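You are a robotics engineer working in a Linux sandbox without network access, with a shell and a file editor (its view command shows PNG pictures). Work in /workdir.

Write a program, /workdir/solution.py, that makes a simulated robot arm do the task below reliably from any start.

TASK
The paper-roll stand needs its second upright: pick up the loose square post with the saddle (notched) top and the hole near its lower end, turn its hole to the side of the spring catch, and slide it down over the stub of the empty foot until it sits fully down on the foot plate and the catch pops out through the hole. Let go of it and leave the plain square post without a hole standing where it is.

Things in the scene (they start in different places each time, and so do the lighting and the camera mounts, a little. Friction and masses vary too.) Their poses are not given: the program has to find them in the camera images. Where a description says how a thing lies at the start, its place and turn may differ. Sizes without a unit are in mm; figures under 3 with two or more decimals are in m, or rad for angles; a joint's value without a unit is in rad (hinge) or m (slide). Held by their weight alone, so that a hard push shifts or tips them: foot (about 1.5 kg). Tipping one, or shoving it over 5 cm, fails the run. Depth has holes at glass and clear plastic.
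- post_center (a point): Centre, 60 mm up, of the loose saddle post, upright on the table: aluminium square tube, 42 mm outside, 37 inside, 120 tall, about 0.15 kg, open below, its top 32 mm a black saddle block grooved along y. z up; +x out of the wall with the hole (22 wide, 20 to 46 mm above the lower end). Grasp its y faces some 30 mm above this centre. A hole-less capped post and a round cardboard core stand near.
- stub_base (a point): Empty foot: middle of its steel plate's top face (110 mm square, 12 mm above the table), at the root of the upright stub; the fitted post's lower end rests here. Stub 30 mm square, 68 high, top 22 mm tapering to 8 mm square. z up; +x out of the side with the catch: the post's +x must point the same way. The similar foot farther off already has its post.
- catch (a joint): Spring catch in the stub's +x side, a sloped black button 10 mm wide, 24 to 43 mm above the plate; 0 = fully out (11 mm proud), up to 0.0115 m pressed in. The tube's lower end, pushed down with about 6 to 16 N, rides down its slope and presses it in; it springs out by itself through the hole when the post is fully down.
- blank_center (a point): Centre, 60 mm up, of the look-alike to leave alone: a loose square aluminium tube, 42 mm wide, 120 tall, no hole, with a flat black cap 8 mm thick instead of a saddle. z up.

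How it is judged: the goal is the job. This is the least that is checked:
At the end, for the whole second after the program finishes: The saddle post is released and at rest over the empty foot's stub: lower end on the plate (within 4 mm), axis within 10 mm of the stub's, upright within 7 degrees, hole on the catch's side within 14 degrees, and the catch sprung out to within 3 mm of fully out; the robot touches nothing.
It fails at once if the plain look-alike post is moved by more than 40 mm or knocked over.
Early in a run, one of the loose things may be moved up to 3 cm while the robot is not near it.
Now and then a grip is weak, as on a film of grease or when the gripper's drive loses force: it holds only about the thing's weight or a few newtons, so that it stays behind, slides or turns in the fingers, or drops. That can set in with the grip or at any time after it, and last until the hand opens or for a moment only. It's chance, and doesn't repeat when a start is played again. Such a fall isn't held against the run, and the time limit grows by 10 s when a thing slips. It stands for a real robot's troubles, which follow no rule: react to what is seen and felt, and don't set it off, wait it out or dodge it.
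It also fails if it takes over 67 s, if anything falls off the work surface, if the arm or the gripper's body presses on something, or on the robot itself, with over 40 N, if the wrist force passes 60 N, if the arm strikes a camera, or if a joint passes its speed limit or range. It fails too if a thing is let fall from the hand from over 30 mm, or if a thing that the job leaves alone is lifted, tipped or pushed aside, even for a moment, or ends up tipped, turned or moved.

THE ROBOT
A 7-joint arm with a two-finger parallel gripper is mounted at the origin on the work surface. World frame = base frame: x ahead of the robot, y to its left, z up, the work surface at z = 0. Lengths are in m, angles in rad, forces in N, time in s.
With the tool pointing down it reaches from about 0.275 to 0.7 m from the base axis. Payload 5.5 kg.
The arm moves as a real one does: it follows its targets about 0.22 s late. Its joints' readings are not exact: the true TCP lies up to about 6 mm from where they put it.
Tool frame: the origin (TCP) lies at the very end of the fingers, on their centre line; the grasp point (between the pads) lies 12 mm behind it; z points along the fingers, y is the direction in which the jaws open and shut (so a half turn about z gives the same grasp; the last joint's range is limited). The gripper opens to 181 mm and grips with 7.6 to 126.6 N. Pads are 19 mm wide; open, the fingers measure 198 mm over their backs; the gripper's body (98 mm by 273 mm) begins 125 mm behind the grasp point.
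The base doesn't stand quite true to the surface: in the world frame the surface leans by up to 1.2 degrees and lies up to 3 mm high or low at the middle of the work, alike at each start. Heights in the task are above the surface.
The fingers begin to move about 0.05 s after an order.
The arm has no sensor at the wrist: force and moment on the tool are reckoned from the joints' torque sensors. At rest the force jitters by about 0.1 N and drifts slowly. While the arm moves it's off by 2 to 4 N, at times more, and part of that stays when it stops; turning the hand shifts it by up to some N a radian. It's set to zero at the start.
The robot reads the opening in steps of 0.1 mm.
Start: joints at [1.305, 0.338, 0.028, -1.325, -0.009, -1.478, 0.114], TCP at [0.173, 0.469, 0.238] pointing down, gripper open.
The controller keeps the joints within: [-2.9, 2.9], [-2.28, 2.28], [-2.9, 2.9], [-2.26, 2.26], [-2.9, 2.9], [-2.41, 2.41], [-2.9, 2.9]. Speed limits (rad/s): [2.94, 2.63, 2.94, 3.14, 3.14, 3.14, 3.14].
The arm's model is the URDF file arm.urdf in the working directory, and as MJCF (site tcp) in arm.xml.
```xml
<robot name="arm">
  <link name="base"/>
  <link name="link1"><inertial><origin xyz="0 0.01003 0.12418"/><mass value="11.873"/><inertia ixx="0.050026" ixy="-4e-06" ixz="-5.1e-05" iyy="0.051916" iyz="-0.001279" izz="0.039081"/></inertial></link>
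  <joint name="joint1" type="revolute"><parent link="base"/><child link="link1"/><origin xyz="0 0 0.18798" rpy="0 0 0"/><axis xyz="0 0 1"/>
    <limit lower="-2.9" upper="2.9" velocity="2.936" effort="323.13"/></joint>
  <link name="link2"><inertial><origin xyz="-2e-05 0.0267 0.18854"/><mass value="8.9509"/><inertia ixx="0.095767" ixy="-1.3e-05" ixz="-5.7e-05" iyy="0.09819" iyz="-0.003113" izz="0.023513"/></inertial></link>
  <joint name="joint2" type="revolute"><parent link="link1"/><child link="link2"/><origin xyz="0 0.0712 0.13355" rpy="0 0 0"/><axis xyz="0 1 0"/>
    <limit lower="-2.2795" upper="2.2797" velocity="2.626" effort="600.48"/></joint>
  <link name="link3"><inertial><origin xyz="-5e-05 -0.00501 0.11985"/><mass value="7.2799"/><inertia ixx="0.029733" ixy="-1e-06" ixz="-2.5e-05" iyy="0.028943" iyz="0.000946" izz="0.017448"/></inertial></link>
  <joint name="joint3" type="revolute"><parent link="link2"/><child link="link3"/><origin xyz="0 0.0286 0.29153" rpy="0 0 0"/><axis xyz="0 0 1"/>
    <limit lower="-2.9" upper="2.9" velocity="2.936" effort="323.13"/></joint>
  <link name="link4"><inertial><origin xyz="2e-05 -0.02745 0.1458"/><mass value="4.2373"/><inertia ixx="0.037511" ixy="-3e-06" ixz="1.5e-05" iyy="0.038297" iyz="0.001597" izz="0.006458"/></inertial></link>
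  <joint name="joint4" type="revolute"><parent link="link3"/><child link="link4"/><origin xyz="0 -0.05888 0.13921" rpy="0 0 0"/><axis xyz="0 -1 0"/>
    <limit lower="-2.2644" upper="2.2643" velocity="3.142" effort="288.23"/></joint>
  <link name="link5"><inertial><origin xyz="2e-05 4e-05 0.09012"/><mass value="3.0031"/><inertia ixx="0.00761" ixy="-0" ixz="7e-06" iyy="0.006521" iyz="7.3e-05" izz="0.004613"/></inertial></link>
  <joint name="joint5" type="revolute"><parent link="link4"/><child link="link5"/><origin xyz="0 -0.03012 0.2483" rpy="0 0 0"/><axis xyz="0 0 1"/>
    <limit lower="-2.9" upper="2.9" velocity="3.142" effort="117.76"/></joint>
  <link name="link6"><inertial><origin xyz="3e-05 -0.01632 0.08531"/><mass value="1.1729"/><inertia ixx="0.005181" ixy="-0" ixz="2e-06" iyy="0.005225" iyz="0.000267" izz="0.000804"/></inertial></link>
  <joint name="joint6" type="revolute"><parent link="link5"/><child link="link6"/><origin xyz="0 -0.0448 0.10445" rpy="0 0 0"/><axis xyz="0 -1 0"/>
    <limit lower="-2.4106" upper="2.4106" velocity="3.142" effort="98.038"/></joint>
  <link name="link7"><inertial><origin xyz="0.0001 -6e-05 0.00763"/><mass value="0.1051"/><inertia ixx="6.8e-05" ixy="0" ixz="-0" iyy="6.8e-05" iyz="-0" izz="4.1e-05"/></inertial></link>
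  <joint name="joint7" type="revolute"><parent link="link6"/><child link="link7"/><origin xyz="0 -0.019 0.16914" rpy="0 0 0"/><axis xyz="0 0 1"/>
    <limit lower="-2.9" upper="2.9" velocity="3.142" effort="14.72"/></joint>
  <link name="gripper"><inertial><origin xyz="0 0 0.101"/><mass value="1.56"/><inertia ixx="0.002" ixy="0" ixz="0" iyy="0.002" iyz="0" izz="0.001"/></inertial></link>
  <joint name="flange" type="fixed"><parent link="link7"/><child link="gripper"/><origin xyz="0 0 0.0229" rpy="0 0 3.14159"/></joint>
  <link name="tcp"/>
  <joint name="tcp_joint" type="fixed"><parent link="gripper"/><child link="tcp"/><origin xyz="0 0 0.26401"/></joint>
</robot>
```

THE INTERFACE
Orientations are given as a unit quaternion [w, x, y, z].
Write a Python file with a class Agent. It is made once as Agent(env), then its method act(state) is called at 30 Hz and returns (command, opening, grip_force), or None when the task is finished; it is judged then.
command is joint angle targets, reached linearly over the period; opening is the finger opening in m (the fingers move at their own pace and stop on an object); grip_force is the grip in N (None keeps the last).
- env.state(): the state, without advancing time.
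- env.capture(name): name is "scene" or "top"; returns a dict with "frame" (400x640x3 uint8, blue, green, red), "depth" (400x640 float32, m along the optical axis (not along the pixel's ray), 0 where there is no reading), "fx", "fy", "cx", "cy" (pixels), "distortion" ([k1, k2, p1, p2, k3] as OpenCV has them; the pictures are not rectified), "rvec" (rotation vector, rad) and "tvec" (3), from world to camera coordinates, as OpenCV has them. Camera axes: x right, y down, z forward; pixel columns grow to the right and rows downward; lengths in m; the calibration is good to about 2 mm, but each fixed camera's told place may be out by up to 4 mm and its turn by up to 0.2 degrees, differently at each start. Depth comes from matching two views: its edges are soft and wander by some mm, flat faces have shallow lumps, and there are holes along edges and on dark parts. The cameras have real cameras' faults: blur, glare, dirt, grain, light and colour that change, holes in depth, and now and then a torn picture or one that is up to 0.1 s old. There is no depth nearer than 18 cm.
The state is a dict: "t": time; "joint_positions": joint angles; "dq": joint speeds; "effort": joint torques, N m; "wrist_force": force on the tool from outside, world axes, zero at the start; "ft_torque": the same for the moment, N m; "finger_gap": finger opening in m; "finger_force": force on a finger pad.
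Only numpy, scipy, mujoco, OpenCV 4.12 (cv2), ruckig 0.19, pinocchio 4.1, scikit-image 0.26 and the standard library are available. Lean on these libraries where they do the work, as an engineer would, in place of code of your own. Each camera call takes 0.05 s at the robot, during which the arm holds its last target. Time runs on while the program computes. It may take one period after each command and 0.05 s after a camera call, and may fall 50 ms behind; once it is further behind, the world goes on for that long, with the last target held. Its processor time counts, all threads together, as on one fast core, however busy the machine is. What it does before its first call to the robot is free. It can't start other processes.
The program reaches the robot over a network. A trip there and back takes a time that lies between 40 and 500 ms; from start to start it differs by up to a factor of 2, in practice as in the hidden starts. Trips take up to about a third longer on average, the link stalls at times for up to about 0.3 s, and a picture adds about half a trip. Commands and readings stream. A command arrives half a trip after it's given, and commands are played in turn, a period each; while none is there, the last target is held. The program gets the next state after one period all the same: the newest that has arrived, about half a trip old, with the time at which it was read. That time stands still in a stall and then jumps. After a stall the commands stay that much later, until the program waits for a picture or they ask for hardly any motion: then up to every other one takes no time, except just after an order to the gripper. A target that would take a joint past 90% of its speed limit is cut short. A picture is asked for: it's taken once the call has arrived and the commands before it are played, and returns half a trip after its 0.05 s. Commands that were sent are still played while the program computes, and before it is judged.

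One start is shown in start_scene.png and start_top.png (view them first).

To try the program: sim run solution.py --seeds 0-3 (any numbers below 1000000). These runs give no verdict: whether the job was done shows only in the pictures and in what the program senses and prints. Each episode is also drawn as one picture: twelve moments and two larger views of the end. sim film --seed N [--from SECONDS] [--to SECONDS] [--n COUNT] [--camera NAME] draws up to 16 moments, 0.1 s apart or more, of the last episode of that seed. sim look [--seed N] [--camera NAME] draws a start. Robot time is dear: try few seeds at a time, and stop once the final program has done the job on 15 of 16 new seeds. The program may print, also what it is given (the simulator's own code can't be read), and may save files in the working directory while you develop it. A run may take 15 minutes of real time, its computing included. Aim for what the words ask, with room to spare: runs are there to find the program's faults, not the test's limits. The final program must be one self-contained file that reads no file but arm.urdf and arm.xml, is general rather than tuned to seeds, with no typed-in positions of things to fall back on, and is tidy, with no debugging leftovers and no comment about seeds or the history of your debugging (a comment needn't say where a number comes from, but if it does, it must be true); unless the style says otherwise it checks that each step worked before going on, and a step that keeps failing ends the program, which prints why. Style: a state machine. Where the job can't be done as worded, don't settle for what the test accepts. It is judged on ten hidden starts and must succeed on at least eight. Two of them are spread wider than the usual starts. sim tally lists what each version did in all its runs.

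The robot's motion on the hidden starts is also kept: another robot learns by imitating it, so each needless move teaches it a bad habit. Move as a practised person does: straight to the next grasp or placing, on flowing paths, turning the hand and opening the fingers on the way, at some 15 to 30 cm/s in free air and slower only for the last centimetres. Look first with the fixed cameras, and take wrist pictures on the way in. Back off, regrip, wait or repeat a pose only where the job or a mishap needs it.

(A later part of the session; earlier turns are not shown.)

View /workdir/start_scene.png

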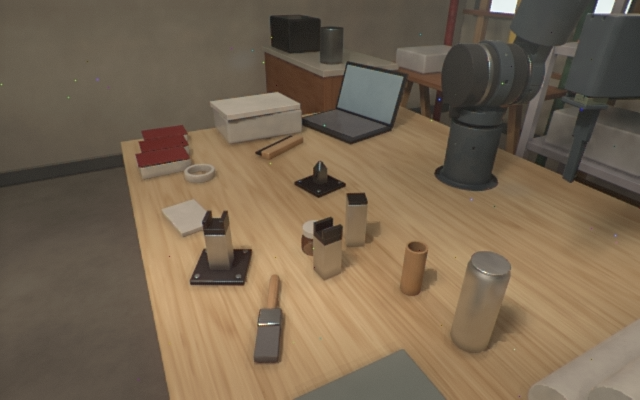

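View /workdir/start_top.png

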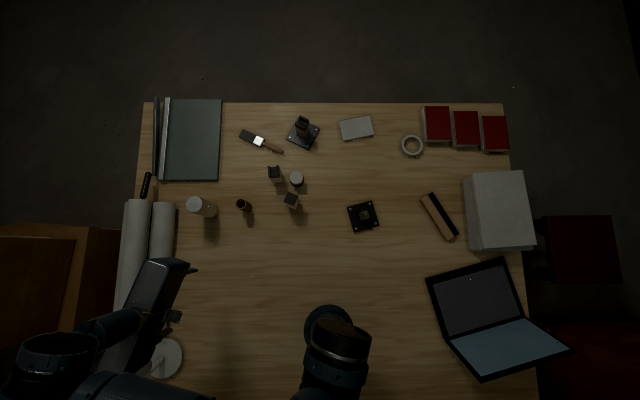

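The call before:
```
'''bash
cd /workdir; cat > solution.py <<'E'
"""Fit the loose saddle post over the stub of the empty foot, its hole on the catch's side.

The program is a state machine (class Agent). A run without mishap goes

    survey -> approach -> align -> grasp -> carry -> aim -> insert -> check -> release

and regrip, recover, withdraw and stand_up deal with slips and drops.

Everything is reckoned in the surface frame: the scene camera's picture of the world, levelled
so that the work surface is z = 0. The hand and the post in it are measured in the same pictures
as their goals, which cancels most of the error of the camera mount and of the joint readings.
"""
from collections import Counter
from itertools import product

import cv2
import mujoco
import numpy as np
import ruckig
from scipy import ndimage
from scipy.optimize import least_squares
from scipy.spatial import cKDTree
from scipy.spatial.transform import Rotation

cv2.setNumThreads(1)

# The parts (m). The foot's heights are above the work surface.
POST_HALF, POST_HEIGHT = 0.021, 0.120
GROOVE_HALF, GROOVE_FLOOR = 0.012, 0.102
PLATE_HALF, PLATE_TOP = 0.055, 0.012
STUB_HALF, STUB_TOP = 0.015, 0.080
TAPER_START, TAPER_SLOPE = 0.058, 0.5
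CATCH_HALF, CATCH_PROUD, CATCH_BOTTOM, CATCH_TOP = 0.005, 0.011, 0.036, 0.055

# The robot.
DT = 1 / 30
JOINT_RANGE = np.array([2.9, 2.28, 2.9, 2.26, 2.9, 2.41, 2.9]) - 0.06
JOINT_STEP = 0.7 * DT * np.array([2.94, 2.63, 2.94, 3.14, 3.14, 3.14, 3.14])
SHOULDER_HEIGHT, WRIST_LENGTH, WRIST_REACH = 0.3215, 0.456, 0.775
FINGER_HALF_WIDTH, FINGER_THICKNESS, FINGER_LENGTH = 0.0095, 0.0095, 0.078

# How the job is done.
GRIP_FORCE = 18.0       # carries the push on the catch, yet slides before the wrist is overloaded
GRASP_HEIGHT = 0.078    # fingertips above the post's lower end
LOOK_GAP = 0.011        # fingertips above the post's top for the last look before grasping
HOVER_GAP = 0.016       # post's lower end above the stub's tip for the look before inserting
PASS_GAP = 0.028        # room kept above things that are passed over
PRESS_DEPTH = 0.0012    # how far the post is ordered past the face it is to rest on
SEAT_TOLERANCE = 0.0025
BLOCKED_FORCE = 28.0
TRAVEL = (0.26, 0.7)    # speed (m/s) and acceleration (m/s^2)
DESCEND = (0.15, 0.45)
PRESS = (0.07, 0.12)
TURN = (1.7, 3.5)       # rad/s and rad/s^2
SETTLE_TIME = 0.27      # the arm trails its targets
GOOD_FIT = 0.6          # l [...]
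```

```text
0 0.17 [661.7, 230.7, -0.3, 92.9] [633.9, -251.5, 0.0, -10.7] 1.0 cos 0.88 br 0.47 rec 40.6 nan 0.0 occ 0.0 0.096 [-0.   0.   0.2]
0 0.16 [661.8, 231.2, -0.2, 93.8] [634.6, -251.9, 0.0, -9.6] 1.0 cos 0.87 br 0.47 rec 39.3 nan 0.0 occ 0.0 0.096 [ 0.  -0.   0.2]
1 0.17 [434.0, 154.5, -0.5, -82.1] [483.4, -198.2, 0.0, 16.4] 1.0 cos -0.72 br 0.98 rec -0.3 nan 0.0 occ 0.0 0.096 [-0.  -0.   0.3]
1 0.17 [434.4, 154.2, -0.5, -81.2] [483.3, -198.7, 0.0, 17.1] 1.0 cos -0.71 br 0.98 rec -0.5 nan 0.0 occ 0.0 0.096 [-0. -0.  0.]
2 0.18 [653.0, 161.6, 0.4, 126.7] [614.1, -169.1, 0.0, -14.5] 1.0 cos 0.51 br 0.33 rec 18.4 nan 0.4 occ 0.0 0.096 [0.  0.  0.1]
2 0.17 [652.6, 161.0, 0.4, 128.5] [613.3, -169.4, 0.0, -14.6] 1.0 cos 0.48 br 0.32 rec 23.0 nan 0.0 occ 0.0 0.096 [ 0. -0. -0.]
3 0.17 [543.5, 321.2, 0.4, 98.2] [552.9, -165.5, 0.0, 22.7] 1.0 cos 0.68 br 0.38 rec 29.5 nan 0.0 occ 0.0 0.096 [-0.  0.  0.]
3 0.17 [543.2, 321.0, 0.6, 98.0] [552.7, -164.9, 0.0, 20.1] 1.0 cos 0.69 br 0.39 rec 31.0 nan 0.0 occ 0.0 0.096 [-0. -0.  0.]
4 0.2 [435.5, 197.1, -0.8, -150.4] [667.6, -67.4, 0.0, -13.9] 1.0 cos -0.93 br 1.02 rec 0.4 nan 0.0 occ 0.0 0.096 [-0.   0.  -0.4]
4 0.19 [436.2, 197.7, 0.1, -150.0] [667.8, -67.8, 0.0, -13.0] 1.0 cos -0.93 br 1.01 rec 1.0 nan 0.0 occ 0.0 0.096 [-0.   0.  -0.2]
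5 0.18 [503.1, 127.9, 0.0, 95.9] [535.7, -171.3, 0.0, -6.0] 1.0 cos 0.79 br 0.22 rec 32.5 nan 0.0 occ 0.0 0.074 [ 0.   0.  -0.1]
5 0.18 [502.2, 127.3, 0.3, 96.0] [535.3, -171.4, 0.0, -5.1] 0 cos 0.79 br 0.23 rec 42.0 nan 0.9 occ 0.0 0.074 [ 0.   0.  -0.5]
6 0.18 [410.8, 348.3, -0.7, 87.1] [498.1, -119.6, 0.0, 22.7] 1.0 cos 0.71 br 0.36 rec 27.7 nan 0.0 occ 0.0 0.096 [ 0.  -0.  -0.3]
6 0.16 [410.2, 348.5, -0.7, 86.8] [498.3, -119.9, 0.0, 21.9] 1.0 cos 0.71 br 0.37 rec 27.5 nan 0.0 occ 0.0 0.096 [ 0.   0.  -0.3]
7 0.19 [485.2, 203.7, -1.9, 47.2] [579.4, -294.1, 0.0, 23.0] 0 cos 0.99 br 1.83 rec -120.7 nan 0.0 occ 1.0 0.096 [-0.   0.  -0.4]
7 0.15 [484.2, 204.2, -1.7, 46.8] [579.3, -293.5, 0.0, 25.1] 0 cos 0.99 br 1.81 rec -118.6 nan 0.0 occ 1.0 0.096 [ 0.1 -0.  -0.3]
8 0.17 [518.6, 16.4, -0.0, 153.6] [658.6, -189.8, 0.0, 11.6] 0 cos -0.01 br 0.87 rec 71.1 nan 0.0 occ 0.0 0.096 [ 0.  0. -0.]
8 0.18 [516.0, 17.7, 0.6, 157.1] [658.1, -189.6, 0.0, 9.8] 0 cos -0.07 br 0.94 rec 4.0 nan 0.5 occ 0.0 0.096 [-0.   0.   0.1]
9 0.18 [437.0, 396.9, -0.6, 58.4] [460.5, -380.0, 0.0, 7.1] 0 cos 0.96 br 0.25 rec 48.0 nan 0.7 occ 0.0 0.096 [ 0.   0.  -0.1]
9 0.16 [437.2, 397.0, -0.9, 57.3] [460.2, -380.0, 0.0, 8.5] 1.0 cos 0.96 br 0.24 rec 43.5 nan 0.0 occ 0.0 0.096 [ 0.  0. -0.]
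10 0.16 [573.1, 226.8, 0.9, 136.3] [489.6, -84.5, 0.0, -11.0] 0 cos 0.19 br 0.97 rec -11.2 nan 0.0 occ 0.7 0.072 [-0.  0.  0.]
10 0.17 [572.9, 226.8, 0.4, 137.1] [488.8, -85.6, 0.0, -11.6] 0 cos 0.17 br 0.97 rec -0.1 nan 0.0 occ 0.2 0.072 [ 0.  0. -0.]
11 0.17 [534.0, 100.7, -0.8, 32.0] [554.7, -157.1, 0.0, -14.8] 0 cos 0.87 br 0.85 rec -160.5 nan 0.6 occ 0.3 0.096 [ 0.   0.  -0.8]
11 0.16 [533.8, 100.8, -0.8, 32.8] [555.3, -155.5, 0.0, -16.1] 0 cos 0.88 br 0.77 rec -158.4 nan 0.5 occ 0.5 0.096 [ 0.   0.  -0.1]
12 0.14 [445.3, 57.2, -0.8, 79.2] [596.4, -158.6, 0.0, -0.9] 1.0 cos 0.93 br 0.61 rec 46.4 nan 0.0 occ 0.0 0.096 [ 0.  -0.  -0.3]
12 0.15 [444.7, 56.9, -0.6, 77.0] [595.5, -158.3, 0.0, -1.5] 1.0 cos 0.94 br 0.61 rec 44.6 nan 0.0 occ 0.0 0.096 [ 0.1 -0.  -0.4]
13 0.16 [522.5, 128.7, 0.2, 69.8] [512.1, -233.7, 0.0, 2.1] 0 cos 0.98 br 0.85 rec -143.3 nan 0.2 occ 0.8 0.096 [-0.  0.  0.]
13 0.17 [522.6, 128.6, 0.0, 73.6] [512.2, -233.7, 0.0, 0.5] 0 cos 0.96 br 1.07 rec -147.7 nan 0.1 occ 0.9 0.096 [ 0.  -0.  -0.1]
14 0.16 [531.9, 177.7, -0.9, -106.6] [592.3, -157.4, 0.0, 8.1] 1.0 cos -0.96 br 0.97 rec -0.6 nan 0.0 occ 0.0 0.096 [ 0.  -0.   0.1]
14 0.18 [531.1, 178.1, -0.4, -104.1] [592.5, -157.5, 0.0, 5.2] 1.0 cos -0.95 br 1.01 rec -0.4 nan 0.0 occ 0.0 0.096 [ 0. -0.  0.]
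15 0.18 [458.2, 293.2, -0.7, 122.6] [490.8, -257.0, 0.0, -3.6] 0 cos 0.24 br 0.63 rec 14.3 nan 0.0 occ 0.0 0.096 [-0. -0. -0.]
15 0.17 [458.3, 292.8, -0.5, 122.4] [489.6, -257.2, 0.0, -3.4] 0 cos 0.25 br 0.60 rec 14.6 nan 0.1 occ 0.0 0.078 [-0. -0. -0.]
16 0.18 [481.1, 105.4, -0.7, -171.5] [604.8, -82.8, 0.0, 7.0] 1.0 cos -0.67 br 1.02 rec 0.2 nan 0.1 occ 0.0 0.096 [-0.   0.  -0.2]
16 0.18 [481.5, 104.6, -0.4, -170.5] [604.2, -82.4, 0.0, 8.0] 1.0 cos -0.68 br 1.04 rec 1.9 nan 0.0 occ 0.0 0.096 [-0.1 -0.   2.9]
17 0.19 [471.8, 323.4, -0.2, 13.3] [512.2, -41.9, 0.0, 4.0] 1.0 cos 0.85 br 0.35 rec 39.7 nan 0.0 occ 0.0 0.096 [ 0.   0.  -0.1]
17 0.19 [472.2, 323.4, -0.6, 12.1] [512.8, -41.9, 0.0, 2.9] 1.0 cos 0.84 br 0.36 rec 36.0 nan 0.0 occ 0.0 0.096 [ 0. -0.  0.]
18 0.19 [429.8, 359.3, -0.2, 59.2] [513.9, -182.0, 0.0, 10.5] 1.0 cos 0.95 br 0.40 rec 44.3 nan 0.0 occ 0.0 0.096 [-0.   0.   0.1]
18 0.18 [430.0, 359.4, -0.1, 58.9] [514.2, -182.9, 0.0, 10.4] 1.0 cos 0.96 br 0.41 rec 44.8 nan 0.0 occ 0.0 0.096 [-0.  0. -0.]
19 0.17 [500.8, 339.1, 0.7, -10.0] [571.9, -176.5, 0.0, -2.7] 1.0 cos 0.56 br 0.28 rec 25.0 nan 0.0 occ 0.0 0.096 [ 0. -0. -0.]
19 0.16 [500.5, 339.3, 0.4, -10.2] [572.6, -175.9, 0.0, -2.3] 1.0 cos 0.56 br 0.28 rec 23.3 nan 0.0 occ 0.0 0.096 [ 0. -0. -0.]
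20 0.14 [460.1, 229.4, -0.1, 106.4] [373.6, -297.5, 0.0, 12.2] 1.0 cos 0.55 br 0.39 rec 23.0 nan 0.0 occ 0.0 0.096 [-0.   0.  -0.1]
20 0.14 [459.8, 229.0, -1.0, 106.8] [376.0, -297.9, 0.0, 13.6] 1.0 cos 0.55 br 0.39 rec 24.2 nan 0.0 occ 0.0 0.096 [0. 0. 0.]
21 0.15 [487.7, 6.9, 0.8, 152.3] [553.3, -197.1, 0.0, -3.4] 0 cos -0.01 br 0.91 rec 60.0 nan 0.0 occ 0.0 0.096 [ 0.1 -0.   0. ]
21 0.16 [487.3, 7.6, -0.0, 152.6] [553.1, -196.7, 0.0, -5.5] 0 cos -0.02 br 0.90 rec 57.5 nan 0.0 occ 0.0 0.096 [ 0.1  0.  -0. ]
22 0.18 [434.9, 10.3, -0.5, -142.6] [590.0, -83.8, 0.0, -11.8] 1.0 cos -0.93 br 1.02 rec 1.0 nan 0.0 occ 0.0 0.096 [ 0.   0.  -1.3]
22 0.17 [434.7, 10.0, -1.0, -143.2] [590.1, -83.6, 0.0, -12.3] 1.0 cos -0.93 br 1.02 rec -1.1 nan 0.0 occ 0.0 0.096 None
23 0.16 [453.6, 351.3, -0.7, -145.9] [632.6, -239.5, 0.0, 0.7] 1.0 cos -0.98 br 0.99 rec -0.5 nan 0.0 occ 0.0 0.096 [-0.8  0.3  0.1]
23 0.18 [453.5, 351.5, -0.9, -146.8] [631.6, -238.3, 0.0, 0.7] 1.0 cos -0.98 br 1.00 rec -0.3 nan 0.0 occ 0.0 0.096 [-0.   0.  -0.2]
```

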